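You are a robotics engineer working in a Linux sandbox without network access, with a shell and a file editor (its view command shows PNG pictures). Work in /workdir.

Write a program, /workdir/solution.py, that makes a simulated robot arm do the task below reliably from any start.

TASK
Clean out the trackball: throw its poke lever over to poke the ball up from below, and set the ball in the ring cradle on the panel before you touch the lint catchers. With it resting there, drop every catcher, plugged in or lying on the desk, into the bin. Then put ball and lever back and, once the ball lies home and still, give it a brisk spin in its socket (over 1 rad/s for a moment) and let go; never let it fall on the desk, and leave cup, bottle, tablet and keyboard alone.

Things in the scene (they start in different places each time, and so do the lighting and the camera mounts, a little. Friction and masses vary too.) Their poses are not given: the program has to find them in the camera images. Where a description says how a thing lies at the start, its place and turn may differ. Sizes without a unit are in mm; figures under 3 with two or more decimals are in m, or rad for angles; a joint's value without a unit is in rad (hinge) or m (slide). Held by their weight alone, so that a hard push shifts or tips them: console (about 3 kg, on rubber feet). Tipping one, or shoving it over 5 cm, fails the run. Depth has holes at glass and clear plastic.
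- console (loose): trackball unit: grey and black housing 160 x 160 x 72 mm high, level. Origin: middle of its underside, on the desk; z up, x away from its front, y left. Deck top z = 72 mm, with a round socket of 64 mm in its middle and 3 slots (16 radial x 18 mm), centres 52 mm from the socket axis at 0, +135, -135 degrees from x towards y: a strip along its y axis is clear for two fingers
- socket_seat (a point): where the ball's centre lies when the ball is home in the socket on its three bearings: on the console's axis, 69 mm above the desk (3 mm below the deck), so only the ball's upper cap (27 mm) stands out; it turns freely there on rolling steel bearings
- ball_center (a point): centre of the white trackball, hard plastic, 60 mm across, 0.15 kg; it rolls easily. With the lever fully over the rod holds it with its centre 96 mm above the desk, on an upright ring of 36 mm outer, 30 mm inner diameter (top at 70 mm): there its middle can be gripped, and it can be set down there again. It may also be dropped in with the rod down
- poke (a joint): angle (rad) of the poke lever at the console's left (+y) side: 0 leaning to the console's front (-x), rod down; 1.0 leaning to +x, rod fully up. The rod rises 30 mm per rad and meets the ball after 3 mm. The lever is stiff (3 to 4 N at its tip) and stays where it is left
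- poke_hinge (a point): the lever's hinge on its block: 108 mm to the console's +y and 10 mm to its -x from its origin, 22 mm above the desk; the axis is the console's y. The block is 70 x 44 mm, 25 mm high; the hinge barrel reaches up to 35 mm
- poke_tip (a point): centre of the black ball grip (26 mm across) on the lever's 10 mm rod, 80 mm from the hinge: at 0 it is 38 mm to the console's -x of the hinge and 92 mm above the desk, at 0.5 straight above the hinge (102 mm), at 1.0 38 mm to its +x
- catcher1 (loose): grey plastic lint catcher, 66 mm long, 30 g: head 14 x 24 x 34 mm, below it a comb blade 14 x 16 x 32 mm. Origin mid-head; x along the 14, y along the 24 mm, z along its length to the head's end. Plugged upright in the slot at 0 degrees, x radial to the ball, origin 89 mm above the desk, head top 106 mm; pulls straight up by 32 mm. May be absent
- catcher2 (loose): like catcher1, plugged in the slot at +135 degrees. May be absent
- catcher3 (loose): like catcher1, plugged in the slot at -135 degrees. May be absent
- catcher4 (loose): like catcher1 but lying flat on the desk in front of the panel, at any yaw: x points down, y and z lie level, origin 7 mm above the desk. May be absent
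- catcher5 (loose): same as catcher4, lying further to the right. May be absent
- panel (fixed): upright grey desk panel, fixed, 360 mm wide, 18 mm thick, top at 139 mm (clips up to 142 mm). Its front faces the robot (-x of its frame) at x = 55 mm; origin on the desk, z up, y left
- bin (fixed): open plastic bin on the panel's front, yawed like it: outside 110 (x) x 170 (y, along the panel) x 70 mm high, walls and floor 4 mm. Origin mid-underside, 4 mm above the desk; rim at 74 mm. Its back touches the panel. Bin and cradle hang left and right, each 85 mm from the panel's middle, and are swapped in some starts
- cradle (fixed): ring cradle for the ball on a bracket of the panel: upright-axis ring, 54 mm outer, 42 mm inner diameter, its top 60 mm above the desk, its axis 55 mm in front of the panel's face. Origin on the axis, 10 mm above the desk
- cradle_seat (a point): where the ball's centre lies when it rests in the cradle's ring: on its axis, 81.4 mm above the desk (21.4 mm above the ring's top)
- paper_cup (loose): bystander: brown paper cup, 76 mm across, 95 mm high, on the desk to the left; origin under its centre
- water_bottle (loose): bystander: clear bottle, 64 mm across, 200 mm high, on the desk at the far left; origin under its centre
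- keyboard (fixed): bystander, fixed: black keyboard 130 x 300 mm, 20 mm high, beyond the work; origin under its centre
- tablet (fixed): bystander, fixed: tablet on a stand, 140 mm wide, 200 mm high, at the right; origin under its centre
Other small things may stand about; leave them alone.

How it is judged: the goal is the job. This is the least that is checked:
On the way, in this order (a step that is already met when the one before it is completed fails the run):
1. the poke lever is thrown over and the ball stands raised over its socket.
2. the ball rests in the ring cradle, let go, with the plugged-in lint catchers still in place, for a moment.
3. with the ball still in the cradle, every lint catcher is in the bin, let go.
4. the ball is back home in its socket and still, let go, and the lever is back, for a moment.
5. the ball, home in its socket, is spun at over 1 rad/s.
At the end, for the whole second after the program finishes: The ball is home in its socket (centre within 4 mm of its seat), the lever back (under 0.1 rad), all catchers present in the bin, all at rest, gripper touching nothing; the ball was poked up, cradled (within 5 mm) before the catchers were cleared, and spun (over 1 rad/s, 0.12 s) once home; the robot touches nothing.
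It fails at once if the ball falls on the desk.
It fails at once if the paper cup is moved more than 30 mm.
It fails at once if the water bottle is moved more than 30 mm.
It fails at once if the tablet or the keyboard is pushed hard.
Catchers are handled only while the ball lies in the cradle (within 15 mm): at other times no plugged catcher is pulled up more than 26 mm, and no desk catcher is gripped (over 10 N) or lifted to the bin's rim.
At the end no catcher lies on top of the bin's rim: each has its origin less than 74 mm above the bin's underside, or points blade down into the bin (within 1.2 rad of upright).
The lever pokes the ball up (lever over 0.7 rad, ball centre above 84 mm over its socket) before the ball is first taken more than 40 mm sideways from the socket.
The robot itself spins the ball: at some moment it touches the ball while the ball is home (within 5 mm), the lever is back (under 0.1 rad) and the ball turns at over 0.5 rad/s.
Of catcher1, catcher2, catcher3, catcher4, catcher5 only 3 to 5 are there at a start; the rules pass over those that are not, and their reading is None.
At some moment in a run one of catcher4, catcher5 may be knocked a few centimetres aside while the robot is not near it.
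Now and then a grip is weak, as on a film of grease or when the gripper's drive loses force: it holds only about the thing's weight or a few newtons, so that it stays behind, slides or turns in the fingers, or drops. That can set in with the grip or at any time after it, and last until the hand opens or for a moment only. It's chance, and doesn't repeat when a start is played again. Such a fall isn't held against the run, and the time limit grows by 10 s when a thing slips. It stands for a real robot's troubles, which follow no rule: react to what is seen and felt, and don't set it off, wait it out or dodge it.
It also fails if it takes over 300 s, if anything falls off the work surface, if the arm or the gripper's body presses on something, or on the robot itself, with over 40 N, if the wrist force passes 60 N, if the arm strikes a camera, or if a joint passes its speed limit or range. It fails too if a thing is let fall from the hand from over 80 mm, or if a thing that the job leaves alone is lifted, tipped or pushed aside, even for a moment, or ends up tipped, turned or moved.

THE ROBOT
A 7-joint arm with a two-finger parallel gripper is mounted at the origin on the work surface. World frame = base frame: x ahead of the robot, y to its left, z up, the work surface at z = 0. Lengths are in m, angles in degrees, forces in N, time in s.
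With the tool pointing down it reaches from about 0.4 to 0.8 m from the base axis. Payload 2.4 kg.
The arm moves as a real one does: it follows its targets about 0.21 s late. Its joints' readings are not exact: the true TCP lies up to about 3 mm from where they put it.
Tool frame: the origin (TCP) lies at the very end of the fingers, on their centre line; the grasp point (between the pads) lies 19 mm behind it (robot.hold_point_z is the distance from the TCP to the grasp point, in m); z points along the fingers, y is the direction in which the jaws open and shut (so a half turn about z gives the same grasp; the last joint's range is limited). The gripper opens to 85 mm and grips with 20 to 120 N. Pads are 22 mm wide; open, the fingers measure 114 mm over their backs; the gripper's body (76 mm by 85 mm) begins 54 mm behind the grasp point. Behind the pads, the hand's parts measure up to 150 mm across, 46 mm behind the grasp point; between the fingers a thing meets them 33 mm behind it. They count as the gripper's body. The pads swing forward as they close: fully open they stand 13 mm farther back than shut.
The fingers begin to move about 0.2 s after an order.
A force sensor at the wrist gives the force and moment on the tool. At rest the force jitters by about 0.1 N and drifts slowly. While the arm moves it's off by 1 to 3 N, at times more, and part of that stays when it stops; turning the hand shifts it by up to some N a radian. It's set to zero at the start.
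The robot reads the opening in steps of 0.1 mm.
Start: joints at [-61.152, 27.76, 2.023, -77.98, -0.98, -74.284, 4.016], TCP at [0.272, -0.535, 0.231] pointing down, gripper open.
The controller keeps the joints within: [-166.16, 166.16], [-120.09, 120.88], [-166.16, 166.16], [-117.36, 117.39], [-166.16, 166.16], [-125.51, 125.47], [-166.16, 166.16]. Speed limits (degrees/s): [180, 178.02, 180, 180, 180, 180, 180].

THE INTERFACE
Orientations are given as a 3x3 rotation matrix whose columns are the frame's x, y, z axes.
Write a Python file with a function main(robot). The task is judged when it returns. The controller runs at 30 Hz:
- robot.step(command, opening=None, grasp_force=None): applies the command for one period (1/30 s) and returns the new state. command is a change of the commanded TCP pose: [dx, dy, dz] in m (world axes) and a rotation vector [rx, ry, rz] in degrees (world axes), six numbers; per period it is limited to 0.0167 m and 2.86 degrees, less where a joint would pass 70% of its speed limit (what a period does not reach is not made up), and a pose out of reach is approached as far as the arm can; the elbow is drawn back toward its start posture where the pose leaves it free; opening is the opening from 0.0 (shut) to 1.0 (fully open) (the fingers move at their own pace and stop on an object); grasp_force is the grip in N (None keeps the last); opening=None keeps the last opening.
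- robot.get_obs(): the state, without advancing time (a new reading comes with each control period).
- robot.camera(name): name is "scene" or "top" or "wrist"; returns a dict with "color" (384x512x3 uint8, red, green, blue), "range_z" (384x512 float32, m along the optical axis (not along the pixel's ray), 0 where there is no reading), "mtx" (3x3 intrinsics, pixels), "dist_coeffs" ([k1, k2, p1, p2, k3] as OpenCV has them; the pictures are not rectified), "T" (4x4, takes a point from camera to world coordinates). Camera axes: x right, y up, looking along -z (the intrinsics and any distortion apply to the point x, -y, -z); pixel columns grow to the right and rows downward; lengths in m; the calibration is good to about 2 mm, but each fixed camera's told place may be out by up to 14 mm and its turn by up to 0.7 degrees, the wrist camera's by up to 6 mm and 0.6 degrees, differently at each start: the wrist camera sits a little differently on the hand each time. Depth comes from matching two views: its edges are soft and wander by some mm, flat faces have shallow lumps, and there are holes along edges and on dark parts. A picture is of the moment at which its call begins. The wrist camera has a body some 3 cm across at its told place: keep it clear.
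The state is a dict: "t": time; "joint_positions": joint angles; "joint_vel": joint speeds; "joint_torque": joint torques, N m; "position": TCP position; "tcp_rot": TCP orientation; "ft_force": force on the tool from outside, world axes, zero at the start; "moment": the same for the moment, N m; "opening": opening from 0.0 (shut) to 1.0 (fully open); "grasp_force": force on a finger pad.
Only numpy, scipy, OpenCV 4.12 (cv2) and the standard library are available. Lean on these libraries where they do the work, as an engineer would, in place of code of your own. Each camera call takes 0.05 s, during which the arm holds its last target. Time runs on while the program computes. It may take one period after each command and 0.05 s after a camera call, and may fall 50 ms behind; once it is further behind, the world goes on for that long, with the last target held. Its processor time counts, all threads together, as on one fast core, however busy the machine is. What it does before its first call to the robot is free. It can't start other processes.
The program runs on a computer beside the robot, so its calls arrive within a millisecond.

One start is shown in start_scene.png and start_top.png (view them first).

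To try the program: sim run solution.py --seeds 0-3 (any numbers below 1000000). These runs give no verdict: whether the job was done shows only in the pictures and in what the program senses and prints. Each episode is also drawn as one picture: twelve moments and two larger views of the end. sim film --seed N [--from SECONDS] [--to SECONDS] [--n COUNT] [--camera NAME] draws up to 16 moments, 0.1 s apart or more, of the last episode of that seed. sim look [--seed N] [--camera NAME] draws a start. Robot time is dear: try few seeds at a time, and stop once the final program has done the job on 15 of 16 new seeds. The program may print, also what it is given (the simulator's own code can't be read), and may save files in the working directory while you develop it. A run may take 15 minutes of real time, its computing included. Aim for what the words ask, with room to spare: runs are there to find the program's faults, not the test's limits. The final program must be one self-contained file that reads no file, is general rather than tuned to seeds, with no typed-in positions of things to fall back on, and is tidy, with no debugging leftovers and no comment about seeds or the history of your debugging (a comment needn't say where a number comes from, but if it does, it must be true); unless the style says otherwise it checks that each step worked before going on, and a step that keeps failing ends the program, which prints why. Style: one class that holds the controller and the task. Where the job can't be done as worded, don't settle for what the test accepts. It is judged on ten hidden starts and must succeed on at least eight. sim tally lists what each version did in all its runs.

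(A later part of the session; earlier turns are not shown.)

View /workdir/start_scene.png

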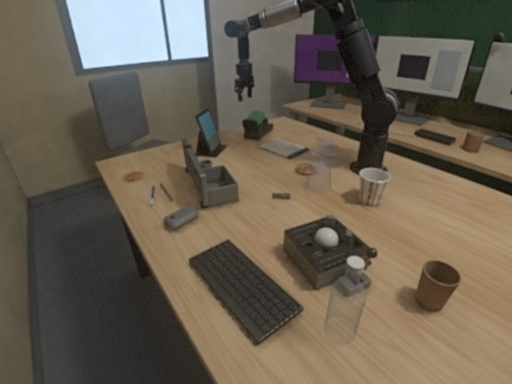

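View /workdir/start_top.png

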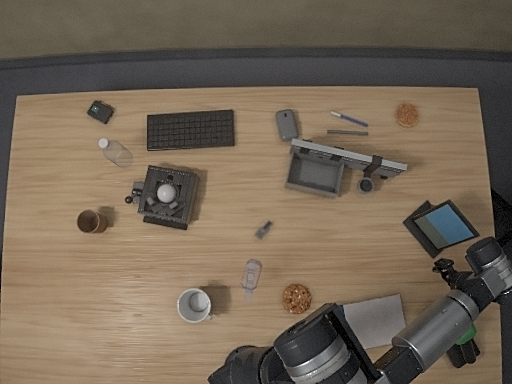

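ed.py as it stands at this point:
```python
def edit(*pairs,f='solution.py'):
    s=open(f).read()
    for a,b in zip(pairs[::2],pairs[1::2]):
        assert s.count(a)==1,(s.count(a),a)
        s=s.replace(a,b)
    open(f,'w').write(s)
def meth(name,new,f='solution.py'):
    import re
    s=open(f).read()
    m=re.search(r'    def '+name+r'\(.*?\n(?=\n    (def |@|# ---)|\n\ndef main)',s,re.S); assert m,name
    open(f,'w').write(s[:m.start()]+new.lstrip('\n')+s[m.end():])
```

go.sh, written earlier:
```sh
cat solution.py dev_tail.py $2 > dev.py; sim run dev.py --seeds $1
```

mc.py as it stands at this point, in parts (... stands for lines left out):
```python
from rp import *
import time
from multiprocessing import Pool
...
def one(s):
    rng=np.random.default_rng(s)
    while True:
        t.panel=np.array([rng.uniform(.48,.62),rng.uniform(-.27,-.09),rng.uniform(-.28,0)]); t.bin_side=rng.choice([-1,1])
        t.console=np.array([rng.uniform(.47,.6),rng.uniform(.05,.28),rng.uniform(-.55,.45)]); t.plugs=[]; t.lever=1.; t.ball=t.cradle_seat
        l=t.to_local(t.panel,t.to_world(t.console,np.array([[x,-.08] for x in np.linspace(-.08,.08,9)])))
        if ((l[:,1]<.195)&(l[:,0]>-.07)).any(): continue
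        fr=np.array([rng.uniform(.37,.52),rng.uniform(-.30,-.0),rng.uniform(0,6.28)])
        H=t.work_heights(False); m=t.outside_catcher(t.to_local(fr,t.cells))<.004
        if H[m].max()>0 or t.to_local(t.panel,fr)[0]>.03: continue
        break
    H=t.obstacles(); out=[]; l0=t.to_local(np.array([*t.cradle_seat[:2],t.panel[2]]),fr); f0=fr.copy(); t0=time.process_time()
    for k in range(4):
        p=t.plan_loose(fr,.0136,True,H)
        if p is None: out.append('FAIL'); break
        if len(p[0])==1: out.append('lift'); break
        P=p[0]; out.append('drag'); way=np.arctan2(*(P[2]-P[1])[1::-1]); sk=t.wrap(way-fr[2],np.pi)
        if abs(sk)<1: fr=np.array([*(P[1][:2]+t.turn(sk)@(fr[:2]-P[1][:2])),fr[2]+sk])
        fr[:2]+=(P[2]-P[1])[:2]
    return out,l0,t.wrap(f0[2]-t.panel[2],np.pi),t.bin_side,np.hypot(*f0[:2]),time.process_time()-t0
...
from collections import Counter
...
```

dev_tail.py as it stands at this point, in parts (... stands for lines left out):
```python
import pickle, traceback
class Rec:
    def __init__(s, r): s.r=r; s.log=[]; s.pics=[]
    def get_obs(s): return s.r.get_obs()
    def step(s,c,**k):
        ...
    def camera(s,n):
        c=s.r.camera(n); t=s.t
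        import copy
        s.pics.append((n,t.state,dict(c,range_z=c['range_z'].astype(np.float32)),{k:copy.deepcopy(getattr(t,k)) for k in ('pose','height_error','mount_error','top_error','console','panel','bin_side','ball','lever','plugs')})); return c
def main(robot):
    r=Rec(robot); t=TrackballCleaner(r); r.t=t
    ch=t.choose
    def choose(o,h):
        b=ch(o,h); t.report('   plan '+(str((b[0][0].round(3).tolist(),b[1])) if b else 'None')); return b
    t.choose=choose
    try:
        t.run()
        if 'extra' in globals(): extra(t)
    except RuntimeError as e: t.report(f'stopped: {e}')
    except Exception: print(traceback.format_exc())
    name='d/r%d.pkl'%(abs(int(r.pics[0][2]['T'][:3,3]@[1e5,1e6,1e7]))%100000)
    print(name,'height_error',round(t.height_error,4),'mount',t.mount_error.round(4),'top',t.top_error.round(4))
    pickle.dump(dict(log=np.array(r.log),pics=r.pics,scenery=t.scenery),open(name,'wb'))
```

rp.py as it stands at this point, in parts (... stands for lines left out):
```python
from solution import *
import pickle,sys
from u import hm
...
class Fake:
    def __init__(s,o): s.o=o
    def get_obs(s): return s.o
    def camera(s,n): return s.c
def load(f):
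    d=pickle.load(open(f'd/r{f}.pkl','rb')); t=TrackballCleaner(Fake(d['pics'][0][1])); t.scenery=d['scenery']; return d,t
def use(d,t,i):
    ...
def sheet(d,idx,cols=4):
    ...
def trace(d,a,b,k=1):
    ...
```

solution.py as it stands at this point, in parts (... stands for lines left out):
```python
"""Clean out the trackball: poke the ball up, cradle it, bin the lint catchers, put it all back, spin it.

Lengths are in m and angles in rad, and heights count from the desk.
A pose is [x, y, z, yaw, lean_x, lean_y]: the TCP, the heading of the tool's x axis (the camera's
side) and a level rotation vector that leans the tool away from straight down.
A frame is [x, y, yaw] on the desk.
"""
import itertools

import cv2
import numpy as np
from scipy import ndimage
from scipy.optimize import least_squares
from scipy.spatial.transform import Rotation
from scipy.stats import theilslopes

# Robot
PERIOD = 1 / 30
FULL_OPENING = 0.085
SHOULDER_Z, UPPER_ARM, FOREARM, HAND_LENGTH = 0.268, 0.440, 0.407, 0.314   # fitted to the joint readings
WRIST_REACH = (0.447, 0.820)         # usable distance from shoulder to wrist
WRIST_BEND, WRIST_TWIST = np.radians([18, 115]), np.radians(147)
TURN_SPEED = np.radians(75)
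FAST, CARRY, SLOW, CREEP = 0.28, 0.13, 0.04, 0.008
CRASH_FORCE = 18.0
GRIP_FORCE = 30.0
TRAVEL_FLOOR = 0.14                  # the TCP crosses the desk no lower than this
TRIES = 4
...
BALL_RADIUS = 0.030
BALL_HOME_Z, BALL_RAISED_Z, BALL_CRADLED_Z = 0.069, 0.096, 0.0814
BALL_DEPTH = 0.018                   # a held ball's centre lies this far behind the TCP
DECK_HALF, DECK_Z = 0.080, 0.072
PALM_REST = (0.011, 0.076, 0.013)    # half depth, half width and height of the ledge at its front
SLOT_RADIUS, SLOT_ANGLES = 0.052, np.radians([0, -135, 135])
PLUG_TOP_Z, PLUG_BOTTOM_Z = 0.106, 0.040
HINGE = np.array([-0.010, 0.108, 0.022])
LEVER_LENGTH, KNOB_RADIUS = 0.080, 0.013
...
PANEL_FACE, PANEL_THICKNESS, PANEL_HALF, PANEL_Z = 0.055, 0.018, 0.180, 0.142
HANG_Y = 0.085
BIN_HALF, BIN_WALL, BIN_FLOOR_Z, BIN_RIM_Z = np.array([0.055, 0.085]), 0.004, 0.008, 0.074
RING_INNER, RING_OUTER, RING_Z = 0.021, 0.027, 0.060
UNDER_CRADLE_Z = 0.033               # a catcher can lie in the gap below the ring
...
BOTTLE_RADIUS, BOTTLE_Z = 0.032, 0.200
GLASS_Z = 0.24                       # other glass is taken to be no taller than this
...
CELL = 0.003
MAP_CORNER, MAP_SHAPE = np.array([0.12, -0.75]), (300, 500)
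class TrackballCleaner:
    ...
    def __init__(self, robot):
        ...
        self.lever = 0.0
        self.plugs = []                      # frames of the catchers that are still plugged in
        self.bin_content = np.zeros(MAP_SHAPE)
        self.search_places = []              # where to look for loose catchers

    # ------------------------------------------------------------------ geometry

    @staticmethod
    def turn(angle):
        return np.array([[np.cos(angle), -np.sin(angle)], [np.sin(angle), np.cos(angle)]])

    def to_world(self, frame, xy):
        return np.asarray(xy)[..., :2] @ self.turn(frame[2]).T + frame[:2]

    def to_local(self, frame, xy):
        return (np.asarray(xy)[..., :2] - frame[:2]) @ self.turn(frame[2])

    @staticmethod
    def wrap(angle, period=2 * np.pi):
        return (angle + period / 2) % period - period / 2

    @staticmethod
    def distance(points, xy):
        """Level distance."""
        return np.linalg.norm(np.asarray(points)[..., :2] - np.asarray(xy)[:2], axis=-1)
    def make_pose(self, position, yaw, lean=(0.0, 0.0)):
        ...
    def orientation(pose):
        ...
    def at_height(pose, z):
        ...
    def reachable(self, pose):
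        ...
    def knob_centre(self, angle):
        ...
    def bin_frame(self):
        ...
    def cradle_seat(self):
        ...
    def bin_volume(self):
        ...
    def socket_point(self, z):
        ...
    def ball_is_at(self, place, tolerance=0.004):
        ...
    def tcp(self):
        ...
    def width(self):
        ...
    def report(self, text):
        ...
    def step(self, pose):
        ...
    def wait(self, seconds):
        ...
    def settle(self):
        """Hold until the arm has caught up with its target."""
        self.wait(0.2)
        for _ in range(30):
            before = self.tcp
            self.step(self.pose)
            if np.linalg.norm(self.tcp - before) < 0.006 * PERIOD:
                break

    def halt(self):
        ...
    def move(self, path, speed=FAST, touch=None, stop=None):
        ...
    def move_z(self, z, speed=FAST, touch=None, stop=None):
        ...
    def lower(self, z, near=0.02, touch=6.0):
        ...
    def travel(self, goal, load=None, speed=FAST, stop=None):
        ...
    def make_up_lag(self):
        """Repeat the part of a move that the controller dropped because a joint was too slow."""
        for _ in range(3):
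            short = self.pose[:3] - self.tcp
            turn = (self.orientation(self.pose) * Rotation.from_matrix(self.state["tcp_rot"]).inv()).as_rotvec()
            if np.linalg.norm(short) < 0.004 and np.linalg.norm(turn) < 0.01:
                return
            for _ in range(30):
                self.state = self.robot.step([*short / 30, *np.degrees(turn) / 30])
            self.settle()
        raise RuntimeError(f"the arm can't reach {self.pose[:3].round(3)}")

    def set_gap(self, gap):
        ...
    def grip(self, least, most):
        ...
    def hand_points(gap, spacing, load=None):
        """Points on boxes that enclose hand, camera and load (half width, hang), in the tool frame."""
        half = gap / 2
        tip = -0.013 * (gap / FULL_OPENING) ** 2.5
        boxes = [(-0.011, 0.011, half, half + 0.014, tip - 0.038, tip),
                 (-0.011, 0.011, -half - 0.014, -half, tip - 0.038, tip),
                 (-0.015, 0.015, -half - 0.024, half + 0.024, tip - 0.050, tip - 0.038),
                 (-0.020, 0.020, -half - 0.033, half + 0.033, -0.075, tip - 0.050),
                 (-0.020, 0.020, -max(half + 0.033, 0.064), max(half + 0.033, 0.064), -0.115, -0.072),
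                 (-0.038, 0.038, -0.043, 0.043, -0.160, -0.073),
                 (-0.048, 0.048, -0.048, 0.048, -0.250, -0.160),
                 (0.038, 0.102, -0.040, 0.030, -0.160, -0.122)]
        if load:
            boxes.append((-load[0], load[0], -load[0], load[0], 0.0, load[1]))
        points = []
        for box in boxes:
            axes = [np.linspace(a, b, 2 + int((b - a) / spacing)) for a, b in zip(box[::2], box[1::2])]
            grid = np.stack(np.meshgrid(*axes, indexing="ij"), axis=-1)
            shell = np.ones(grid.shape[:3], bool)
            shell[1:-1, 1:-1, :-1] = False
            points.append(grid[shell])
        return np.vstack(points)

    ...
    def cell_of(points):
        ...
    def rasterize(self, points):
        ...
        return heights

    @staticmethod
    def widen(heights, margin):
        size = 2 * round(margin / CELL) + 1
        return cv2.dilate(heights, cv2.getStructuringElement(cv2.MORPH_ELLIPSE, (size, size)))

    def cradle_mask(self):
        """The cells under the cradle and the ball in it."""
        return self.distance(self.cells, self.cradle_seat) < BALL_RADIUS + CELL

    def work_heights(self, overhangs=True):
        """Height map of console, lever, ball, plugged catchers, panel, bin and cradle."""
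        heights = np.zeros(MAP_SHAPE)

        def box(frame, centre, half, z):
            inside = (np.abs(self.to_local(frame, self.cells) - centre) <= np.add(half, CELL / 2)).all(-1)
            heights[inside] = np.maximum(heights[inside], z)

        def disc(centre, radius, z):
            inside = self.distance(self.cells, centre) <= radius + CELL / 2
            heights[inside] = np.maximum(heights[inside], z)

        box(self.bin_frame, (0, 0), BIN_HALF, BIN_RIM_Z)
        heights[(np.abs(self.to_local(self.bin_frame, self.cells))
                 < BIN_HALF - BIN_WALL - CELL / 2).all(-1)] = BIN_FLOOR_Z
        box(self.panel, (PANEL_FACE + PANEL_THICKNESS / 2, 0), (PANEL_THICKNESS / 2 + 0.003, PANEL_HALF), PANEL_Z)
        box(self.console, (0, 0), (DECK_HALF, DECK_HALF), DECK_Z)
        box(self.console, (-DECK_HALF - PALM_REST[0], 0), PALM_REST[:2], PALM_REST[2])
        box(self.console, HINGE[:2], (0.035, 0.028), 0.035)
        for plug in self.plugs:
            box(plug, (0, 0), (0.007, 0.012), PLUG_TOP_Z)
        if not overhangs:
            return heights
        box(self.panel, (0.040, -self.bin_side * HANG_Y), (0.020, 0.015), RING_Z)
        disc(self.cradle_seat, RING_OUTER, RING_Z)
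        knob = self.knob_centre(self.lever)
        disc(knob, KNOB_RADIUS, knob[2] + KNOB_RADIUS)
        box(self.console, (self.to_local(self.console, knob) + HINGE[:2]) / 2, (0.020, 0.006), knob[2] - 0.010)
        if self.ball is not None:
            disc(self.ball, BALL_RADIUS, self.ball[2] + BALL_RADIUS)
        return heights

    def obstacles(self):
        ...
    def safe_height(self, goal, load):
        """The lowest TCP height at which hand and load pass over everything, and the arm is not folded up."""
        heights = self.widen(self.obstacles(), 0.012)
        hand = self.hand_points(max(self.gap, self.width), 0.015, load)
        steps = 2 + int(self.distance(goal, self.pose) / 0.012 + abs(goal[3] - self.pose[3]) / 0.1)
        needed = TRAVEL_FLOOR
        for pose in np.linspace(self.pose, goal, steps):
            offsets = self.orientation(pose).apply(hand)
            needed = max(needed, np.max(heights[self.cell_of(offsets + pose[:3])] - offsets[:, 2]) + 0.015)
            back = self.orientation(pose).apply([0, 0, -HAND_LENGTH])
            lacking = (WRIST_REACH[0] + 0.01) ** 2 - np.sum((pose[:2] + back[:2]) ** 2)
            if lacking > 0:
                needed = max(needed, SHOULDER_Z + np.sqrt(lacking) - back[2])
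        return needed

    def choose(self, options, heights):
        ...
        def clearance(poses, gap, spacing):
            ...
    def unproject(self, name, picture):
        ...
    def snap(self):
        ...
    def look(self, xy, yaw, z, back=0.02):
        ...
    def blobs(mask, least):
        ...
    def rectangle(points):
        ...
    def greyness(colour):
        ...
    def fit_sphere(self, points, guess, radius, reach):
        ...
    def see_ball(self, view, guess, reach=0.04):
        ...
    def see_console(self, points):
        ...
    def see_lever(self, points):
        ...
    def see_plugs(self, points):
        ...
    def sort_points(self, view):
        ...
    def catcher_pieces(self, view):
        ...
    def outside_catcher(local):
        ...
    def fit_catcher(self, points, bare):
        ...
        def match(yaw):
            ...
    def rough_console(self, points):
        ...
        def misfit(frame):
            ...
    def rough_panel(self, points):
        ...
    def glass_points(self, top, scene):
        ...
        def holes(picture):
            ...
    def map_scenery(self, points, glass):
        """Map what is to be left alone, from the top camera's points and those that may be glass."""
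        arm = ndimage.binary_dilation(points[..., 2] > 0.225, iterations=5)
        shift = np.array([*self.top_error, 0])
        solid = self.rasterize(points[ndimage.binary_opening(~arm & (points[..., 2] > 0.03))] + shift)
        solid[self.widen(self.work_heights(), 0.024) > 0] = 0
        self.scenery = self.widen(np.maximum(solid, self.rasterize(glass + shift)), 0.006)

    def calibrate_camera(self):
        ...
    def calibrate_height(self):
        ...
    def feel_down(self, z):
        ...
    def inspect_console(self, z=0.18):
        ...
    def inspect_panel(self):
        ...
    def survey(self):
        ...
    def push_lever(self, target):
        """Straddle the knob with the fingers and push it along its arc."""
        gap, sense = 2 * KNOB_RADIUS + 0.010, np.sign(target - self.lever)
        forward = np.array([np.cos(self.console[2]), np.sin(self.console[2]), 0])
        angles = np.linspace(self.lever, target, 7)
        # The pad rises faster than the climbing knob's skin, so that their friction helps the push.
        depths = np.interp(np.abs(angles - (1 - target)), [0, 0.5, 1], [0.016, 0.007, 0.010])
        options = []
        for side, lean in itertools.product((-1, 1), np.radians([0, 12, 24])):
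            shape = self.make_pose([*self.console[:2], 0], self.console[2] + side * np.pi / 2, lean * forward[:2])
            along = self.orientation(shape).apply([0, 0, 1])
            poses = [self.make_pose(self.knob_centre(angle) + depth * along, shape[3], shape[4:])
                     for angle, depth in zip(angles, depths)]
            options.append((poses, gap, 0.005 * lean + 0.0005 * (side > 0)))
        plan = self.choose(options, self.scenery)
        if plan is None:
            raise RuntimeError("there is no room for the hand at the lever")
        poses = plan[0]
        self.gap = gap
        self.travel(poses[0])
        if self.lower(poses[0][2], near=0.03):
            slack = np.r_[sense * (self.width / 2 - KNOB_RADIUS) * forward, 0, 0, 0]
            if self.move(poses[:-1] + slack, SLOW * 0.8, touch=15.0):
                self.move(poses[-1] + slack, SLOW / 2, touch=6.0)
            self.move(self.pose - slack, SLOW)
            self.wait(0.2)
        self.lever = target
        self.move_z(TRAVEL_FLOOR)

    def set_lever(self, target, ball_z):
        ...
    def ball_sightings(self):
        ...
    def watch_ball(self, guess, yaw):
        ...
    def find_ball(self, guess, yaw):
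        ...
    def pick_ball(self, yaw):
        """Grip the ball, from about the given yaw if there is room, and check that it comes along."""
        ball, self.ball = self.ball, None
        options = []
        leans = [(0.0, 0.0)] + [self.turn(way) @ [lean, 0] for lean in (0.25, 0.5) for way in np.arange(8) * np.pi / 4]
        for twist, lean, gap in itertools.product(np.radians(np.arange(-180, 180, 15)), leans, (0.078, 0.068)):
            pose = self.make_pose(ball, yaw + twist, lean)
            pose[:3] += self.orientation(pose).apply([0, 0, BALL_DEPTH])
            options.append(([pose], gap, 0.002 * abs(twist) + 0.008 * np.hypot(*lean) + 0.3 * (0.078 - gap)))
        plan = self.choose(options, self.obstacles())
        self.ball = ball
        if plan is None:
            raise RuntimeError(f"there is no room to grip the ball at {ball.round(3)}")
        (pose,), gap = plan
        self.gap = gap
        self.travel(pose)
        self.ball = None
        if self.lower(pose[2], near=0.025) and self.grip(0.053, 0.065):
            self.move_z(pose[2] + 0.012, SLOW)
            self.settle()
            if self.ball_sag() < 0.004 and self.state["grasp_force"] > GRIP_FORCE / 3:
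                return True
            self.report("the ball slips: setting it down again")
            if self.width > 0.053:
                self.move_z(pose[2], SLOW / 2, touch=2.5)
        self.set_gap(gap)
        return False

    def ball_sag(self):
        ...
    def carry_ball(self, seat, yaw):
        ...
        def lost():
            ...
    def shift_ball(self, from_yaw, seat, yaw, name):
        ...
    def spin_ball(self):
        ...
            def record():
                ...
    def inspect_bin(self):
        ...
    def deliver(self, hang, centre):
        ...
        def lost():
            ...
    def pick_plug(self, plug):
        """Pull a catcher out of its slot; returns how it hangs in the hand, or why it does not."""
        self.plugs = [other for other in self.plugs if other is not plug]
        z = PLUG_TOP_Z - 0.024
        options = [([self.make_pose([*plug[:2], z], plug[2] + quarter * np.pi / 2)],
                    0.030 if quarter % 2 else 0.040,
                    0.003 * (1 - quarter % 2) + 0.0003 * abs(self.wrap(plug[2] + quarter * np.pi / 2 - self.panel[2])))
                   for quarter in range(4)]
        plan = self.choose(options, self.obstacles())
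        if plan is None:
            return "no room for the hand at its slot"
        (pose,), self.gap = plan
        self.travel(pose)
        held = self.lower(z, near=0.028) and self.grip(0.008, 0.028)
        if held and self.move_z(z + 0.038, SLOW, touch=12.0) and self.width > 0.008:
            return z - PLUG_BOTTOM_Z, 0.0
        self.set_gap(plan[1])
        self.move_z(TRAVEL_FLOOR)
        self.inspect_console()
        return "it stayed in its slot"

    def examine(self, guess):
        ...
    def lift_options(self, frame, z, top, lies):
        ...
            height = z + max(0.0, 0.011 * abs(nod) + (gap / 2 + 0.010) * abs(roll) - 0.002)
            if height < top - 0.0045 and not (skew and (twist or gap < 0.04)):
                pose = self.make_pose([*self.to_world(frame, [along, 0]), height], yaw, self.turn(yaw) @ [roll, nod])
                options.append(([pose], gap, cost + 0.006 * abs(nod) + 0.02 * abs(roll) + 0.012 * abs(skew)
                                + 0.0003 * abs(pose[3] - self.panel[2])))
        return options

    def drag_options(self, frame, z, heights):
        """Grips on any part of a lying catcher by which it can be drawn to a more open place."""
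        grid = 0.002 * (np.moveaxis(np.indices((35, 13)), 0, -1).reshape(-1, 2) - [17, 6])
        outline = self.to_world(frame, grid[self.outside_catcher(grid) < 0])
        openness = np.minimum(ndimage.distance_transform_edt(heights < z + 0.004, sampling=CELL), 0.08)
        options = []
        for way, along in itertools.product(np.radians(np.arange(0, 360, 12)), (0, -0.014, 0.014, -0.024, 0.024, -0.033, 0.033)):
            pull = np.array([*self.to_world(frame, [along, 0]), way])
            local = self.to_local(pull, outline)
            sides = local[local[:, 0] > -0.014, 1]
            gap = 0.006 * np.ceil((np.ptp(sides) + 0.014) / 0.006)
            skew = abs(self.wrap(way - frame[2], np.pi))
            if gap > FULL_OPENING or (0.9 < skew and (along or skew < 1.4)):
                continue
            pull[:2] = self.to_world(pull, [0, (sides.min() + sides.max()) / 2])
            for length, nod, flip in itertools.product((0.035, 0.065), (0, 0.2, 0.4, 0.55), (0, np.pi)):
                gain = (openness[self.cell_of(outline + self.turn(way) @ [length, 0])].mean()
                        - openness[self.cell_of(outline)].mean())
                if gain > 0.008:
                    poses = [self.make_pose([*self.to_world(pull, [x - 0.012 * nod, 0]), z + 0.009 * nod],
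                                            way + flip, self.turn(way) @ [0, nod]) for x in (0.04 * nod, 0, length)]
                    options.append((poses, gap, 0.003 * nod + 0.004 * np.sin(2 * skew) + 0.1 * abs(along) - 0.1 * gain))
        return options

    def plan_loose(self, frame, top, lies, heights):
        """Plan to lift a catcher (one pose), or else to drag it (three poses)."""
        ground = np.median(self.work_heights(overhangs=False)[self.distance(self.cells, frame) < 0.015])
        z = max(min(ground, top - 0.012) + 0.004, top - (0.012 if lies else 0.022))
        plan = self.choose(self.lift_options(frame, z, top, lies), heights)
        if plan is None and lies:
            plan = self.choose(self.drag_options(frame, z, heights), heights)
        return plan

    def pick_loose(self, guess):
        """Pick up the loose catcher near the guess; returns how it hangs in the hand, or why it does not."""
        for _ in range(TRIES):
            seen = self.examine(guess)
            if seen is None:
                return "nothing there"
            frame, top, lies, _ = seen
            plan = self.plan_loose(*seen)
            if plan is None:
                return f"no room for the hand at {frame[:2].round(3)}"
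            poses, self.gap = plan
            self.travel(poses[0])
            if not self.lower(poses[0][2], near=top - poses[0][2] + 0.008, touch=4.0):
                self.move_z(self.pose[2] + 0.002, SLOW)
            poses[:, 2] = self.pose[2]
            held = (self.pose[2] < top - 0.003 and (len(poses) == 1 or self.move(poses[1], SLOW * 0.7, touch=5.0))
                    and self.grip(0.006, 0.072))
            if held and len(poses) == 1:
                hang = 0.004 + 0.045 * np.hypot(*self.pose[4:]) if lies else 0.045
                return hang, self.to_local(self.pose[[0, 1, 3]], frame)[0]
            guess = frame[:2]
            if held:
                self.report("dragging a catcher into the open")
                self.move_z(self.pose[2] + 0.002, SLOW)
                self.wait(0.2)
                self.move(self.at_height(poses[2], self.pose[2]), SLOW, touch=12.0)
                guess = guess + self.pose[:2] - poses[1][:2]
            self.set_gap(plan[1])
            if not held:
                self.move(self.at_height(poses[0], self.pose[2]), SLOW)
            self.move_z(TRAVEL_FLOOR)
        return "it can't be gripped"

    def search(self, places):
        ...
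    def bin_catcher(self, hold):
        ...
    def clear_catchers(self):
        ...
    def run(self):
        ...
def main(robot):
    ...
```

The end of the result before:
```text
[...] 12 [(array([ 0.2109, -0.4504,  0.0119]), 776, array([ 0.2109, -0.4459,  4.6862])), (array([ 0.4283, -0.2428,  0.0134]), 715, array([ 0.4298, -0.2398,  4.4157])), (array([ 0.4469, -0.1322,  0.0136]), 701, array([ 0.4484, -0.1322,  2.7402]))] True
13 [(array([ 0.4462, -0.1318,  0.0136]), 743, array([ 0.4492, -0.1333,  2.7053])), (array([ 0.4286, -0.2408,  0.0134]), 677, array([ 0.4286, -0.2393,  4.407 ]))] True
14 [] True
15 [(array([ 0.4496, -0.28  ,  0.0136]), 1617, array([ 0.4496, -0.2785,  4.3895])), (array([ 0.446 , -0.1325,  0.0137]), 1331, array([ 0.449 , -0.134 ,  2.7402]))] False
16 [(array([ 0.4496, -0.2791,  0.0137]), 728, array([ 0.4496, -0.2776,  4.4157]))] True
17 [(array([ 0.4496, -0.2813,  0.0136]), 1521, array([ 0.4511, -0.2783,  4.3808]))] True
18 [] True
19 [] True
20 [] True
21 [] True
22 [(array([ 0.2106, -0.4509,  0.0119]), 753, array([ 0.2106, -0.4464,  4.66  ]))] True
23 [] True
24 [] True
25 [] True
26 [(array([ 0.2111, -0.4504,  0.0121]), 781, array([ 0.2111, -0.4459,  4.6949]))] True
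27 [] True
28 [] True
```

```bash
cd /workdir; cat > e6.py <<'E'
from ed import *
edit('''                 (-0.038, 0.038, -0.043, 0.043, -0.160, -0.073),
''','''                 (-0.025, 0.025, -0.043, 0.043, -0.091, -0.085),
                 (-0.031, 0.031, -0.043, 0.043, -0.097, -0.091),
                 (-0.038, 0.038, -0.043, 0.043, -0.160, -0.097),
''','WRIST_REACH = (0.447, 0.820)','WRIST_REACH = (0.435, 0.820)','(WRIST_REACH[0] + 0.01)','(WRIST_REACH[0] + 0.02)',
'''        solid[self.widen(self.work_heights(), 0.024) > 0] = 0
''','''        level = cv2.medianBlur(np.nan_to_num(points[..., 2]).astype(np.float32), 5)
        slabs = ndimage.binary_opening((level > 0.006) & (level < 0.03), np.ones((16, 16)))
        slabs = ndimage.binary_dilation(slabs, iterations=2) & (points[..., 2] < 0.03)
        solid = np.maximum(solid, self.rasterize(points[slabs] + shift))
        solid[self.widen(self.work_heights(), 0.024) > 0] = 0
''')
E
python3 e6.py; OMP_NUM_THREADS=1 python3 mc.py; OMP_NUM_THREADS=1 python3 -c "
from rp import *
d,t=load(29373); L=d['log']
D=np.array([np.linalg.norm(r[9:12]-t.orientation(r[9:15]).apply([0,0,.314])-[0,0,.268]) for r in L])
v=np.r_[0,np.linalg.norm(np.diff(L[:,9:12],axis=0),axis=1)]; still=np.convolve(v,np.ones(12))[:len(v)]<1e-6
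for r,x in list(zip(L[still&(D<.47)],D[still&(D<.47)]))[::12]: print(round(r[0]),round(x,3),((r[9:12]-r[1:4])*1e3).round(1),r[17:].round())
ims=[]
for f in (29373,5):
    d,t=load(f); use(d,t,8); P=t.unproject('top',d['pics'][0][2])[0]; t.map_scenery(P,t.glass_points(d['pics'][0][2],d['pics'][1][2])); ims.append(cv2.resize(hm(t.obstacles()[::-1,::-1,None].repeat(3,2),0,.15),(1000,600)))
    for i in (12,14,17,22,26): print(i,[p.mean(0) for p in t.catcher_pieces(use(d,t,i))])
cv2.imwrite('m.png',np.hstack(ims))
"
```

View /workdir/m.png

```text
Counter({('lift',): 370, ('FAIL',): 18, ('drag', 'lift'): 12}) 0.7965203869999993 0.14432273099999982
['FAIL'] [-37.  35.] -1 1 0.531 0.6
['drag', 'lift'] [-106.  227.] 44 1 0.402 0.6
['drag', 'lift'] [-126.  237.] 50 1 0.39 0.7
['FAIL'] [-44. -47.] 46 -1 0.491 0.5
['FAIL'] [-74. 206.] -89 1 0.47 0.6
['drag', 'lift'] [-60.  23.] 67 1 0.59 0.6
['FAIL'] [-7. 22.] 18 1 0.53 0.7
['drag', 'lift'] [ -85. -171.] 68 -1 0.515 0.6
['FAIL'] [-12.  10.] 29 1 0.535 0.7
['FAIL'] [-12. -32.] -50 -1 0.485 0.5
['FAIL'] [ -88. -195.] -64 -1 0.438 0.6
['drag', 'lift'] [-46. -53.] -5 -1 0.533 0.7
['FAIL'] [-51. -20.] 68 -1 0.48 0.6
['FAIL'] [-79. 116.] 82 1 0.437 0.6
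['drag', 'lift'] [ -8. -18.] -79 1 0.518 0.8
['drag', 'lift'] [-25.  43.] 54 -1 0.484 0.7
['FAIL'] [-88. 176.] 75 1 0.461 0.5
['FAIL'] [ 7. 17.] -47 1 0.597 0.6
['FAIL'] [-15.  -1.] 78 1 0.579 0.8
['FAIL'] [-72. -55.] 51 -1 0.473 0.5
['FAIL'] [-27.  -3.] 41 -1 0.516 0.7
['FAIL'] [-22. -35.] 36 -1 0.519 0.5
['FAIL'] [ 1. 17.] 83 -1 0.504 0.7
['drag', 'lift'] [-78. 111.] 78 1 0.534 0.6
['drag', 'lift'] [ -5. -63.] -20 1 0.579 0.6
['drag', 'lift'] [-84. 104.] -34 -1 0.454 0.6
['FAIL'] [-38.  10.] -36 1 0.494 0.6
['FAIL'] [-10.   2.] -57 1 0.55 0.7
['drag', 'lift'] [-49.  26.] 66 1 0.495 0.6
['drag', 'lift'] [ -89. -132.] 46 -1 0.446 0.7
72 0.426 [-35.4 -12.6 -19.2] [  33.  -12.  -71. -111.  -12.  -75.  -21.]
85 0.432 [-24.   31.6 -25. ] [  51.  -45.  -64. -106.  -38.  -97.    3.]
87 0.387 [-22.7  32.9 -25.4] [  52.  -37.  -78. -113.  -35.  -80.   -3.]
100 0.406 [-22.6  33.1 -25.4] [  54.  -40.  -80. -110.  -38.  -82.   -3.]
113 0.406 [-22.6  33.1 -25.4] [  54.  -40.  -80. -110.  -38.  -82.   -3.]
126 0.407 [-22.6  33.1 -25.4] [  55.  -40.  -80. -110.  -38.  -82.   -3.]
139 0.407 [-22.6  33.1 -25.3] [  54.  -40.  -80. -110.  -38.  -82.   -3.]
12 [array([ 0.4448, -0.1507,  0.0136]), array([ 0.3692, -0.2208,  0.0135])]
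14 [array([ 0.445 , -0.1504,  0.0137]), array([ 0.3691, -0.2209,  0.0134])]
17 [array([ 0.3669, -0.2213,  0.0133]), array([ 0.444 , -0.15  ,  0.0134])]
22 [array([ 0.4447, -0.1505,  0.0135]), array([ 0.3686, -0.22  ,  0.0134])]
26 [array([ 0.4452, -0.1504,  0.0136]), array([ 0.3688, -0.2191,  0.0135])]
12 [array([ 0.4283, -0.2428,  0.0134]), array([ 0.4469, -0.1322,  0.0136])]
14 []
17 [array([ 0.4496, -0.2813,  0.0136])]
22 []
26 []
```

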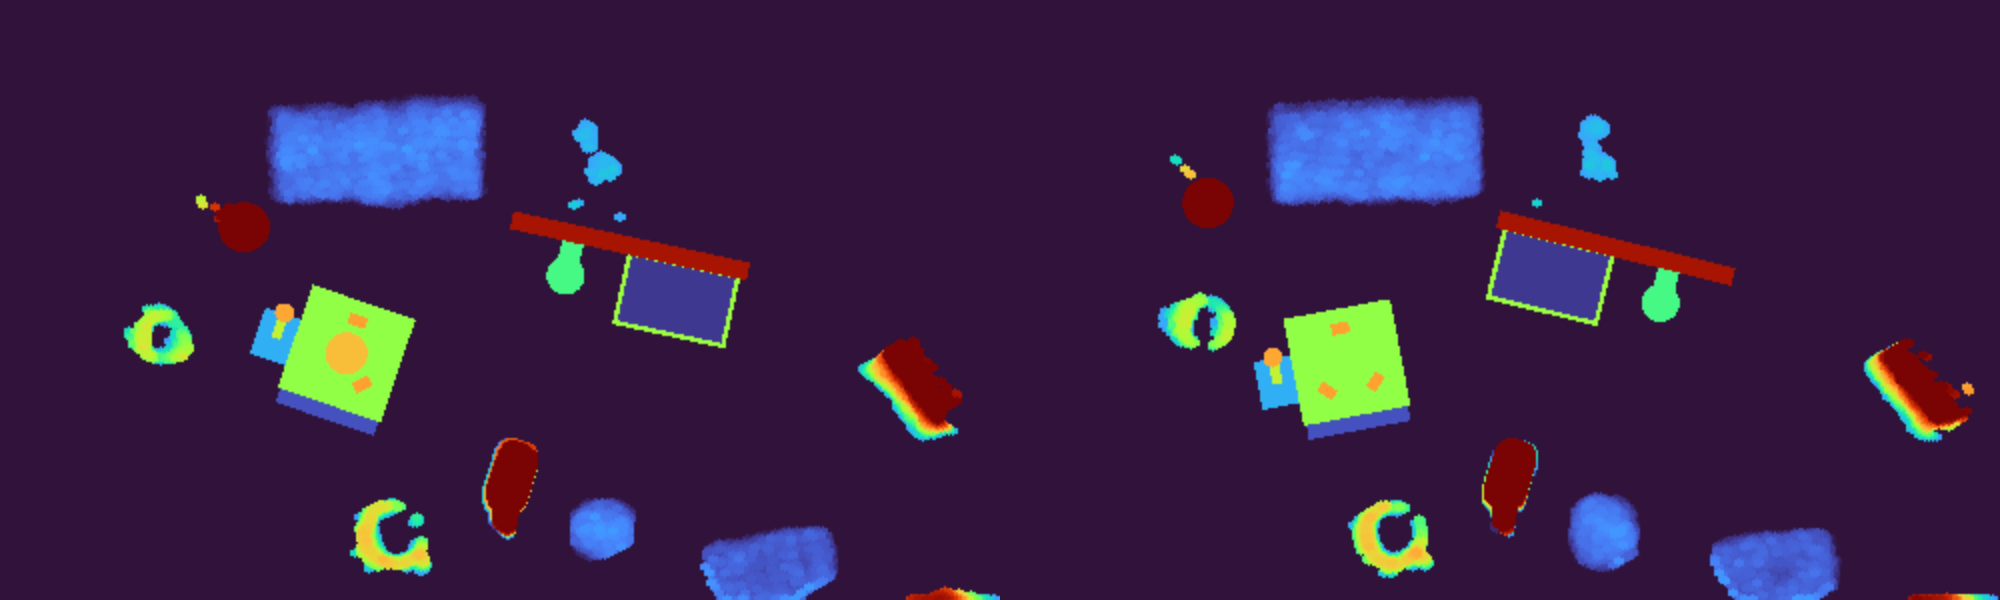

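```bash
cd /workdir; cat > e7.py <<'E'
from ed import *
edit('WRIST_REACH = (0.435, 0.820)','WRIST_REACH = (0.450, 0.820)','(WRIST_REACH[0] + 0.02)','(WRIST_REACH[0] + 0.012)',
'''                 (-0.015, 0.015, -half - 0.024, half + 0.024, tip - 0.050, tip - 0.038),
                 (-0.020, 0.020, -half - 0.033, half + 0.033, -0.075, tip - 0.050),
                 (-0.020, 0.020, -max(half + 0.033, 0.064), max(half + 0.033, 0.064), -0.115, -0.072),
''','''                 (-0.015, 0.015, -half - 0.022, half + 0.022, tip - 0.048, tip - 0.038),
                 (-0.014, 0.014, -half - 0.033, half + 0.033, -0.075, tip - 0.048),
                 (-0.014, 0.014, -links, links, -0.115, -0.072),
                 (-0.020, 0.020, -half - 0.012, half + 0.012, -0.073, tip - 0.050),
                 (-0.020, 0.020, -0.043, 0.043, -0.085, -0.073),
''','''        half = gap / 2
''','''        half, links = gap / 2, max(gap / 2 + 0.033, 0.064)
''')
meth('choose','''
    def clearance_map(self, heights, centre):
        """The distance to the nearest obstacle on a grid around a place: (distances, the grid's corner)."""
        window = tuple(slice(max(index - 75, 0), index + 75) for index in self.cell_of(centre))
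        levels = CELL * np.arange(1, 90)
        under_cradle = self.distance(self.cells[window], self.cradle_seat) < BALL_RADIUS + CELL
        hollow = under_cradle[..., None] & (levels > 0.016) & (levels < UNDER_CRADLE_Z)
        distances = ndimage.distance_transform_edt((heights[window][..., None] < levels) | hollow, sampling=CELL)
        return distances, np.array([*self.cells[window][0, 0], CELL])

    def clearance(self, room, poses, gap, spacing):
        """How near the hand comes to anything on a clearance map."""
        hand = self.hand_points(round(gap, 3), spacing)
        points = np.vstack([self.orientation(pose).apply(hand) + pose[:3] for pose in poses])
        return ndimage.map_coordinates(room[0], ((points - room[1]) / CELL).T, order=1, mode="nearest").min()

    def choose(self, options, room):
        """The best of the options (poses, gap, cost), roomy first and then cheap: (poses, gap), or None.

        The hand comes straight down to the first of the poses and goes straight up from the last.
        """
        enough, best, best_score = 0.010, None, -np.inf
        for poses, gap, cost in sorted(options, key=lambda option: option[2]):
            needed = max(LEAST_CLEARANCE, best_score + cost)
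            if needed >= enough:
                break
            if self.clearance(room, poses, gap, 0.02) <= needed or not all(map(self.reachable, poses)):
                continue
            above = [self.at_height(pose, pose[2] + rise)
                     for pose in (poses[0], poses[-1]) for rise in (0.02, 0.045, 0.07)]
            worst = min(self.clearance(room, poses, gap, 0.005), self.clearance(room, above, gap, 0.008), enough)
            if worst > needed:
                best, best_score = (np.array(poses), gap), worst - cost
        return best
''')
edit('''    def cradle_mask(self):
        """The cells under the cradle and the ball in it."""
        return self.distance(self.cells, self.cradle_seat) < BALL_RADIUS + CELL

''','',
'''    @staticmethod
    def hand_points''','''    @staticmethod
    @functools.cache
    def hand_points''','import itertools','import functools\nimport itertools',
'self.hand_points(max(self.gap, self.width), 0.015, load)','self.hand_points(round(max(self.gap, self.width), 3), 0.015, load)',
'TRIES = 4','LEAST_CLEARANCE = 0.0025\nTRIES = 4',
'self.choose(options, self.scenery)','self.choose(options, self.clearance_map(self.scenery, self.knob_centre(0.5)))',
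'''        plan = self.choose(options, self.obstacles())
        self.ball = ball''','''        plan = self.choose(options, self.clearance_map(self.obstacles(), ball))
        self.ball = ball''',
'''self.choose(options, self.obstacles())''','''self.choose(options, self.clearance_map(self.obstacles(), plug))''')
meth('drag_options','''
    def any_grips(self, frame, outline, z):
        """Grips on any part of a lying catcher, with the hand turned and leaning any way: (pose, gap, cost)."""
        for way, along in itertools.product(np.radians(np.arange(0, 180, 12)),
                                            (0, -0.014, 0.014, -0.024, 0.024, -0.033, 0.033)):
            jaws = np.array([*self.to_world(frame, [along, 0]), frame[2] + way])
            local = self.to_local(jaws, outline)
            sides = local[np.abs(local[:, 0]) < 0.016, 1]
            gap = 0.004 * np.ceil((np.ptp(sides) + 0.010) / 0.004)
            skew = abs(self.wrap(way, np.pi))
            if gap > FULL_OPENING or 0.9 < skew < 1.4 or (skew > 1.4 and along):
                continue
            middle = (sides.min() + sides.max()) / 2
            for nod, roll, flip, shift in itertools.product((0, -0.17, 0.17, -0.35, 0.35, -0.55, 0.55),
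                                                            (0, -0.15, 0.15), (0, np.pi),
                                                            (0, -0.012, 0.012) if skew > 1.4 else (0,)):
                rise = max(0.0, 0.011 * abs(nod) + (gap / 2 + 0.010) * abs(roll) - 0.002)
                if rise < 0.006:
                    pose = self.make_pose([*self.to_world(jaws, [shift - 0.012 * nod, middle]), z + rise],
                                          jaws[2] + flip, self.turn(jaws[2]) @ [roll, nod])
                    yield pose, gap, (0.003 * abs(nod) + 0.01 * abs(roll) + 0.004 * np.sin(2 * skew)
                                      + 0.1 * abs(along) + 0.1 * abs(shift))

    def drag_options(self, frame, z, heights, room):
        """Ways to grip a lying catcher and draw it to a more open place: come down, grip, end of the drag."""
        grid = 0.002 * (np.moveaxis(np.indices((35, 13)), 0, -1).reshape(-1, 2) - [17, 6])
        outline = self.to_world(frame, grid[self.outside_catcher(grid) < 0])
        openness = np.minimum(ndimage.distance_transform_edt(heights < z + 0.004, sampling=CELL), 0.07)
        walls = (openness == 0) & ((self.distance(self.cells, self.cradle_seat) > BALL_RADIUS + CELL) | (heights < 0.05))
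        drags = []
        for way, length in itertools.product(np.radians(np.arange(0, 360, 15)), (0.02, 0.04, 0.06)):
            drag = self.turn(way) @ [length, 0]
            gain = openness[self.cell_of(outline + drag)].mean() - openness[self.cell_of(outline)].mean()
            scrape = max(walls[self.cell_of(outline + share * drag)].mean() for share in (0.5, 1))
            if gain > 0.005 and scrape < walls[self.cell_of(outline)].mean() + 0.05:
                drags.append((gain, np.r_[drag, 0, 0, 0, 0]))
        grips = [grip for grip in self.any_grips(frame, outline, z)
                 if self.clearance(room, grip[:1], grip[1], 0.02) > LEAST_CLEARANCE and self.reachable(grip[0])
                 and self.clearance(room, grip[:1], grip[1], 0.005) > LEAST_CLEARANCE]
        options = []
        for pose, gap, cost in sorted(grips, key=lambda grip: grip[2])[:40]:
            heading = np.array([np.cos(pose[3]), np.sin(pose[3]), 0, 0, 0, 0])
            nod = heading[:2] @ [pose[5], -pose[4]]
            for start, (gain, drag) in itertools.product({0.0, round(0.035 * nod, 3)}, drags):
                options.append(([pose + start * heading, pose, pose + drag / 2, pose + drag], gap,
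                                cost + 0.05 * abs(start) - 0.15 * gain))
        return options
''')
edit('''        plan = self.choose(self.lift_options(frame, z, top, lies), heights)
''','''        room = self.clearance_map(heights, frame)
        plan = self.choose(self.lift_options(frame, z, top, lies), room)
''','self.choose(self.drag_options(frame, z, heights), heights)','self.choose(self.drag_options(frame, z, heights, room), room)',
'or else to drag it (three poses)','or else to drag it (several)','self.at_height(poses[2], self.pose[2])','self.at_height(poses[-1], self.pose[2])')
E
python3 e7.py; sed -i 's/way=np.arctan2(\*(P\[2\]-P\[1\])\[1::-1\])/way=P[1][3]/; s/(P\[2\]-P\[1\])\[:2\]/(P[-1]-P[1])[:2]/' mc.py; OMP_NUM_THREADS=1 python3 mc.py
```

```text
Counter({('lift',): 373, ('drag', 'lift'): 17, ('FAIL',): 10}) 0.7270765410000006 0.14239851950000038
['drag', 'lift'] [-37.  35.] -1 1 0.531 0.5
['drag', 'lift'] [-106.  227.] 44 1 0.402 0.5
['FAIL'] [-44. -47.] 46 -1 0.491 0.3
['drag', 'lift'] [-74. 206.] -89 1 0.47 0.6
['drag', 'lift'] [-60.  23.] 67 1 0.59 0.5
['FAIL'] [-7. 22.] 18 1 0.53 0.4
['drag', 'lift'] [ -85. -171.] 68 -1 0.515 0.6
['FAIL'] [-12.  10.] 29 1 0.535 0.3
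['FAIL'] [-12. -32.] -50 -1 0.485 0.3
['drag', 'lift'] [ -88. -195.] -64 -1 0.438 0.6
['FAIL'] [-51. -20.] 68 -1 0.48 0.3
['drag', 'lift'] [-244.  133.] 14 1 0.376 0.5
['drag', 'lift'] [-79. 116.] 82 1 0.437 0.5
['drag', 'lift'] [ -8. -18.] -79 1 0.518 0.5
['drag', 'lift'] [-25.  43.] 54 -1 0.484 0.5
['drag', 'lift'] [-88. 176.] 75 1 0.461 0.6
['FAIL'] [ 7. 17.] -47 1 0.597 0.3
['FAIL'] [-15.  -1.] 78 1 0.579 0.3
['drag', 'lift'] [-72. -55.] 51 -1 0.473 0.7
['FAIL'] [-27.  -3.] 41 -1 0.516 0.3
['drag', 'lift'] [-22. -35.] 36 -1 0.519 0.5
['FAIL'] [ 1. 17.] 83 -1 0.504 0.3
['drag', 'lift'] [ -5. -63.] -20 1 0.579 0.5
['drag', 'lift'] [-84. 104.] -34 -1 0.454 0.5
['drag', 'lift'] [-38.  10.] -36 1 0.494 0.6
['FAIL'] [-10.   2.] -57 1 0.55 0.3
['drag', 'lift'] [-49.  26.] 66 1 0.495 0.6
```

```bash
cd /workdir; cat > e8.py <<'E'
from ed import *
edit('''            disc(self.ball, BALL_RADIUS, self.ball[2] + BALL_RADIUS)
''','''            squared = (BALL_RADIUS + CELL / 2) ** 2 - self.distance(self.cells, self.ball) ** 2
            heights[squared > 0] = np.maximum(heights[squared > 0], self.ball[2] + np.sqrt(squared[squared > 0]))
''')
edit('''dict(c,range_z=c['range_z'].astype(np.float32))''','''c''',
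'''    pickle.dump(dict(log=np.array(r.log),pics=r.pics,scenery=t.scenery),open(name,'wb'))''',
'''    for p in r.pics: p[2]['range_z']=p[2]['range_z'].astype(np.float16)
    pickle.dump(dict(log=np.array(r.log),pics=r.pics[:55],scenery=t.scenery),open(name,'wb'))
    if r.pics[55:]: pickle.dump(r.pics[55:115],open(name+'2','wb'))''',
'''(b[0][0].round(3).tolist(),b[1])''','''(len(b[0]),b[0][0].round(3).tolist(),round(float(b[1]),3))''',f='dev_tail.py')
edit('''t=TrackballCleaner(Fake(d['pics'][0][1]));''','''
    import os
    if os.path.exists(f'd/r{f}.pkl2'): d['pics']+=pickle.load(open(f'd/r{f}.pkl2','rb'))
    for p in d['pics']: p[2]['range_z']=p[2]['range_z'].astype(np.float32)
    t=TrackballCleaner(Fake(d['pics'][0][1]));''',f='rp.py')
E
python3 e8.py; OMP_NUM_THREADS=1 python3 mc.py | head -1; cat > x1.py <<'E'
def extra(t):
    p=t.make_pose([*t.to_world(t.console,[-0.035,0]),0.11],t.console[2])
    t.gap=0.085; t.move(t.at_height(p,.14)); t.move(p); t.wait(1)
    for i in range(3): t.robot.camera('wrist'); t.wait(.1)
    t.move_z(.14); t.spin_ball(); t.gap=.085; t.move(p)
    for i in range(16): t.robot.camera('wrist'); t.wait(.3)
E
sh go.sh 2,28 x1.py
```

```text
Counter({('lift',): 376, ('drag', 'lift'): 16, ('FAIL',): 7, ('drag', 'drag', 'lift'): 1}) 1.102453026000001 0.14027996399999965
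seed 2: ran (8.48 s, 0.6 s of it while the program computed)
  peaks (forces smoothed over 0.04 s; joint_speed as a share of its limit): {'wrist_N': 1.04, 'joint_speed': 0.39}
  printed:
    Traceback (most recent call last):
      File "/workdir/dev.py", line 1228, in main
        t.run()
        ~~~~~^^
      File "/workdir/dev.py", line 1189, in run
        self.survey()
        ~~~~~~~~~~~^^
      File "/workdir/dev.py", line 741, in survey
        self.calibrate_camera()
        ~~~~~~~~~~~~~~~~~~~~~^^
      File "/workdir/dev.py", line 674, in calibrate_camera
        view = self.look(self.console, yaw, 0.19, back=0.0)
      File "/workdir/dev.py", line 445, in look
        self.travel(self.make_pose([*self.to_world([*xy[:2], yaw], [-back, 0]), z], yaw))
        ~~~~~~~~~~~^^^^^^^^^^^^^^^^^^^^^^^^^^^^^^^^^^^^^^^^^^^^^^^^^^^^^^^^^^^^^^^^^^^^^^
      File "/workdir/dev.py", line 237, in travel
        self.make_up_lag()
        ~~~~~~~~~~~~~~~~^^
      File "/workdir/dev.py", line 248, in make_up_lag
        self.state = self.robot.step([*short / 30, *np.degrees(turn) / 30])
                     ~~~~~~~~~~~~~~~^^^^^^^^^^^^^^^^^^^^^^^^^^^^^^^^^^^^^^^
      File "/workdir/dev.py", line 1216, in step
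        o=s.r.step(c,**k); s.log.append([o['t'],*o['position'],*o['ft_force'],o['opening'],o['grasp_force'],*s.t.pose,k['opening'],s.t.height_error,*o['joint_positions']]); return o
                                                                                                                      ~^^^^^^^^^^^
    KeyError: 'opening'
    
    d/r39354.pkl height_error 0.0 mount [0. 0.] top [0. 0.]
seed 28: ran (8.47 s, 0.58 s of it while the program computed)
  peaks (forces smoothed over 0.04 s; joint_speed as a share of its limit): {'wrist_N': 1.02, 'joint_speed': 0.39}
  printed:
    Traceback (most recent call last):
      File "/workdir/dev.py", line 1228, in main
        t.run()
        ~~~~~^^
      File "/workdir/dev.py", line 1189, in run
        self.survey()
        ~~~~~~~~~~~^^
      File "/workdir/dev.py", line 741, in survey
        self.calibrate_camera()
        ~~~~~~~~~~~~~~~~~~~~~^^
      File "/workdir/dev.py", line 674, in calibrate_camera
        view = self.look(self.console, yaw, 0.19, back=0.0)
      File "/workdir/dev.py", line 445, in look
        self.travel(self.make_pose([*self.to_world([*xy[:2], yaw], [-back, 0]), z], yaw))
        ~~~~~~~~~~~^^^^^^^^^^^^^^^^^^^^^^^^^^^^^^^^^^^^^^^^^^^^^^^^^^^^^^^^^^^^^^^^^^^^^^
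      File "/workdir/dev.py", line 237, in travel
        self.make_up_lag()
        ~~~~~~~~~~~~~~~~^^
      File "/workdir/dev.py", line 248, in make_up_lag
        self.state = self.robot.step([*short / 30, *np.degrees(turn) / 30])
                     ~~~~~~~~~~~~~~~^^^^^^^^^^^^^^^^^^^^^^^^^^^^^^^^^^^^^^^
      File "/workdir/dev.py", line 1216, in step
        o=s.r.step(c,**k); s.log.append([o['t'],*o['position'],*o['ft_force'],o['opening'],o['grasp_force'],*s.t.pose,k['opening'],s.t.height_error,*o['joint_positions']]); return o
                                                                                                                      ~^^^^^^^^^^^
    KeyError: 'opening'
    
    d/r77936.pkl height_error 0.0 mount [0. 0.] top [0. 0.]
seed 2 drawn, picture: /workdir/pics/film_9_2.png
seed 28 drawn, picture: /workdir/pics/film_9_28.png
2 run
```

```bash
cd /workdir; cat > e9.py <<'E'
from ed import *
edit('''            before = self.tcp
            self.step(self.pose)
            if np.linalg.norm(self.tcp - before) < 0.006 * PERIOD:
''','''            place, rotation = self.tcp, self.state["tcp_rot"]
            self.step(self.pose)
            if (np.linalg.norm(self.tcp - place) < 0.006 * PERIOD
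                    and np.abs(self.state["tcp_rot"] - rotation).max() < 0.02 * PERIOD):
''','np.linalg.norm(turn) < 0.01:\n                return\n','np.linalg.norm(turn) < 0.012:\n                return\n')
edit("k['opening']","k.get('opening',-1)",f='dev_tail.py')
E
python3 e9.py; wc -l solution.py; grep -o 'def [a-z_]*' solution.py | sort | uniq -d; sh go.sh 2,28 x1.py
```

```text
1210 solution.py
def lost
seed 2: ran (195.95 s, 8.87 s of it while the program computed)
  peaks (forces smoothed over 0.04 s; joint_speed as a share of its limit): {'wrist_N': 14.55, 'joint_speed': 0.54}
  printed:
    [  17.1 s] console [ 0.56   0.122 -0.476], panel [ 0.486 -0.249 -0.069], 3 plugged in
    [  17.1 s]    plan (7, [0.568, 0.24, 0.077, -2.047, 0.0, -0.0], 0.036)
    [  28.2 s] lever at 0.98, ball at 96 mm
    [  28.2 s]    plan (1, [0.561, 0.122, 0.078, -0.488, 0.0, 0.0], 0.078)
    [  41.6 s] the ball rests in the cradle
    [  53.5 s]    plan None
    [  53.5 s]    plan (4, [0.47, -0.206, 0.004, -1.763, 0.167, -0.032], 0.036)
    [  60.4 s] dragging a catcher into the open
    [  68.0 s]    plan (1, [0.392, -0.117, 0.007, -1.3, -0.045, 0.164], 0.042)
    [  81.8 s] a catcher is in the bin (19 ml more)
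    [  83.4 s]    plan (1, [0.449, -0.068, 0.004, 1.222, 0.0, 0.0], 0.08)
    [  97.3 s] a catcher is in the bin (17 ml more)
    [  97.3 s]    plan (1, [0.607, 0.098, 0.082, 1.089, 0.0, 0.0], 0.03)
    [ 111.3 s] a catcher is in the bin (20 ml more)
    [ 111.3 s]    plan (1, [0.511, 0.107, 0.082, -1.267, 0.0, 0.0], 0.03)
    [ 125.6 s] a catcher is in the bin (14 ml more)
    [ 125.6 s]    plan (1, [0.545, 0.172, 0.082, 0.304, 0.0, 0.0], 0.03)
    [ 140.1 s] a catcher is in the bin (16 ml more)
    [ 148.7 s]    plan (1, [0.491, -0.165, 0.063, -0.069, 0.0, 0.0], 0.078)
    [ 162.1 s] the ball rests on the rod
    [ 162.1 s]    plan (7, [0.635, 0.205, 0.078, -2.061, 0.0, -0.0], 0.036)
    [ 172.9 s] lever at 0.02, ball at 69 mm
    [ 179.4 s] ball spun: 0.27 s over 1.3 rad/s, at most 2.7 rad/s
    [ 180.4 s] done
    [ 188.5 s] ball spun: 0.27 s over 1.3 rad/s, at most 2.6 rad/s
    d/r39354.pkl height_error -0.0003 mount [0.0046 0.0004] top [-0.0088  0.0019]
seed 28: ran (183.98 s, 7.08 s of it while the program computed)
  peaks (forces smoothed over 0.04 s; joint_speed as a share of its limit): {'wrist_N': 17.01, 'joint_speed': 0.52}
  printed:
    [  17.2 s] console [ 0.507  0.128 -0.502], panel [ 0.524 -0.291 -0.105], 3 plugged in
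    [  17.2 s]    plan (7, [0.518, 0.245, 0.078, -2.073, 0.0, -0.0], 0.036)
    [  28.5 s] lever at 1.00, ball at 95 mm
    [  28.5 s]    plan (1, [0.507, 0.127, 0.077, -0.494, 0.0, 0.0], 0.078)
    [  41.9 s] the ball rests in the cradle
    [  50.9 s]    plan (1, [0.45, -0.113, 0.004, 0.82, 0.0, 0.0], 0.042)
    [  64.2 s] a catcher is in the bin (19 ml more)
    [  64.2 s]    plan (1, [0.552, 0.103, 0.082, 1.071, 0.0, 0.0], 0.03)
    [  78.9 s] a catcher is in the bin (14 ml more)
    [  78.9 s]    plan (1, [0.457, 0.113, 0.082, -1.285, 0.0, 0.0], 0.03)
    [  93.3 s] a catcher is in the bin (17 ml more)
    [  93.3 s]    plan (1, [0.492, 0.177, 0.082, 0.286, 0.0, 0.0], 0.03)
    [ 108.5 s] a catcher is in the bin (16 ml more)
    [ 116.4 s]    plan (1, [0.49, -0.074, 0.004, -1.414, 0.0, 0.0], 0.042)
    [ 128.2 s] a catcher is in the bin (21 ml more)
    [ 136.7 s]    plan (1, [0.532, -0.206, 0.063, -0.105, 0.0, 0.0], 0.078)
    [ 150.0 s] the ball rests on the rod
    [ 150.0 s]    plan (7, [0.582, 0.209, 0.077, -2.07, 0.0, -0.0], 0.036)
    [ 160.9 s] lever at 0.01, ball at 69 mm
    [ 167.3 s] ball spun: 0.23 s over 1.3 rad/s, at most 2.7 rad/s
    [ 168.4 s] done
    [ 176.5 s] ball spun: 0.27 s over 1.3 rad/s, at most 2.5 rad/s
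    d/r77936.pkl height_error -0.0003 mount [-0.0019 -0.0032] top [ 0.0072 -0.015 ]
seed 2 drawn, picture: /workdir/pics/film_11_2.png
seed 28 drawn, picture: /workdir/pics/film_11_28.png
2 run
```

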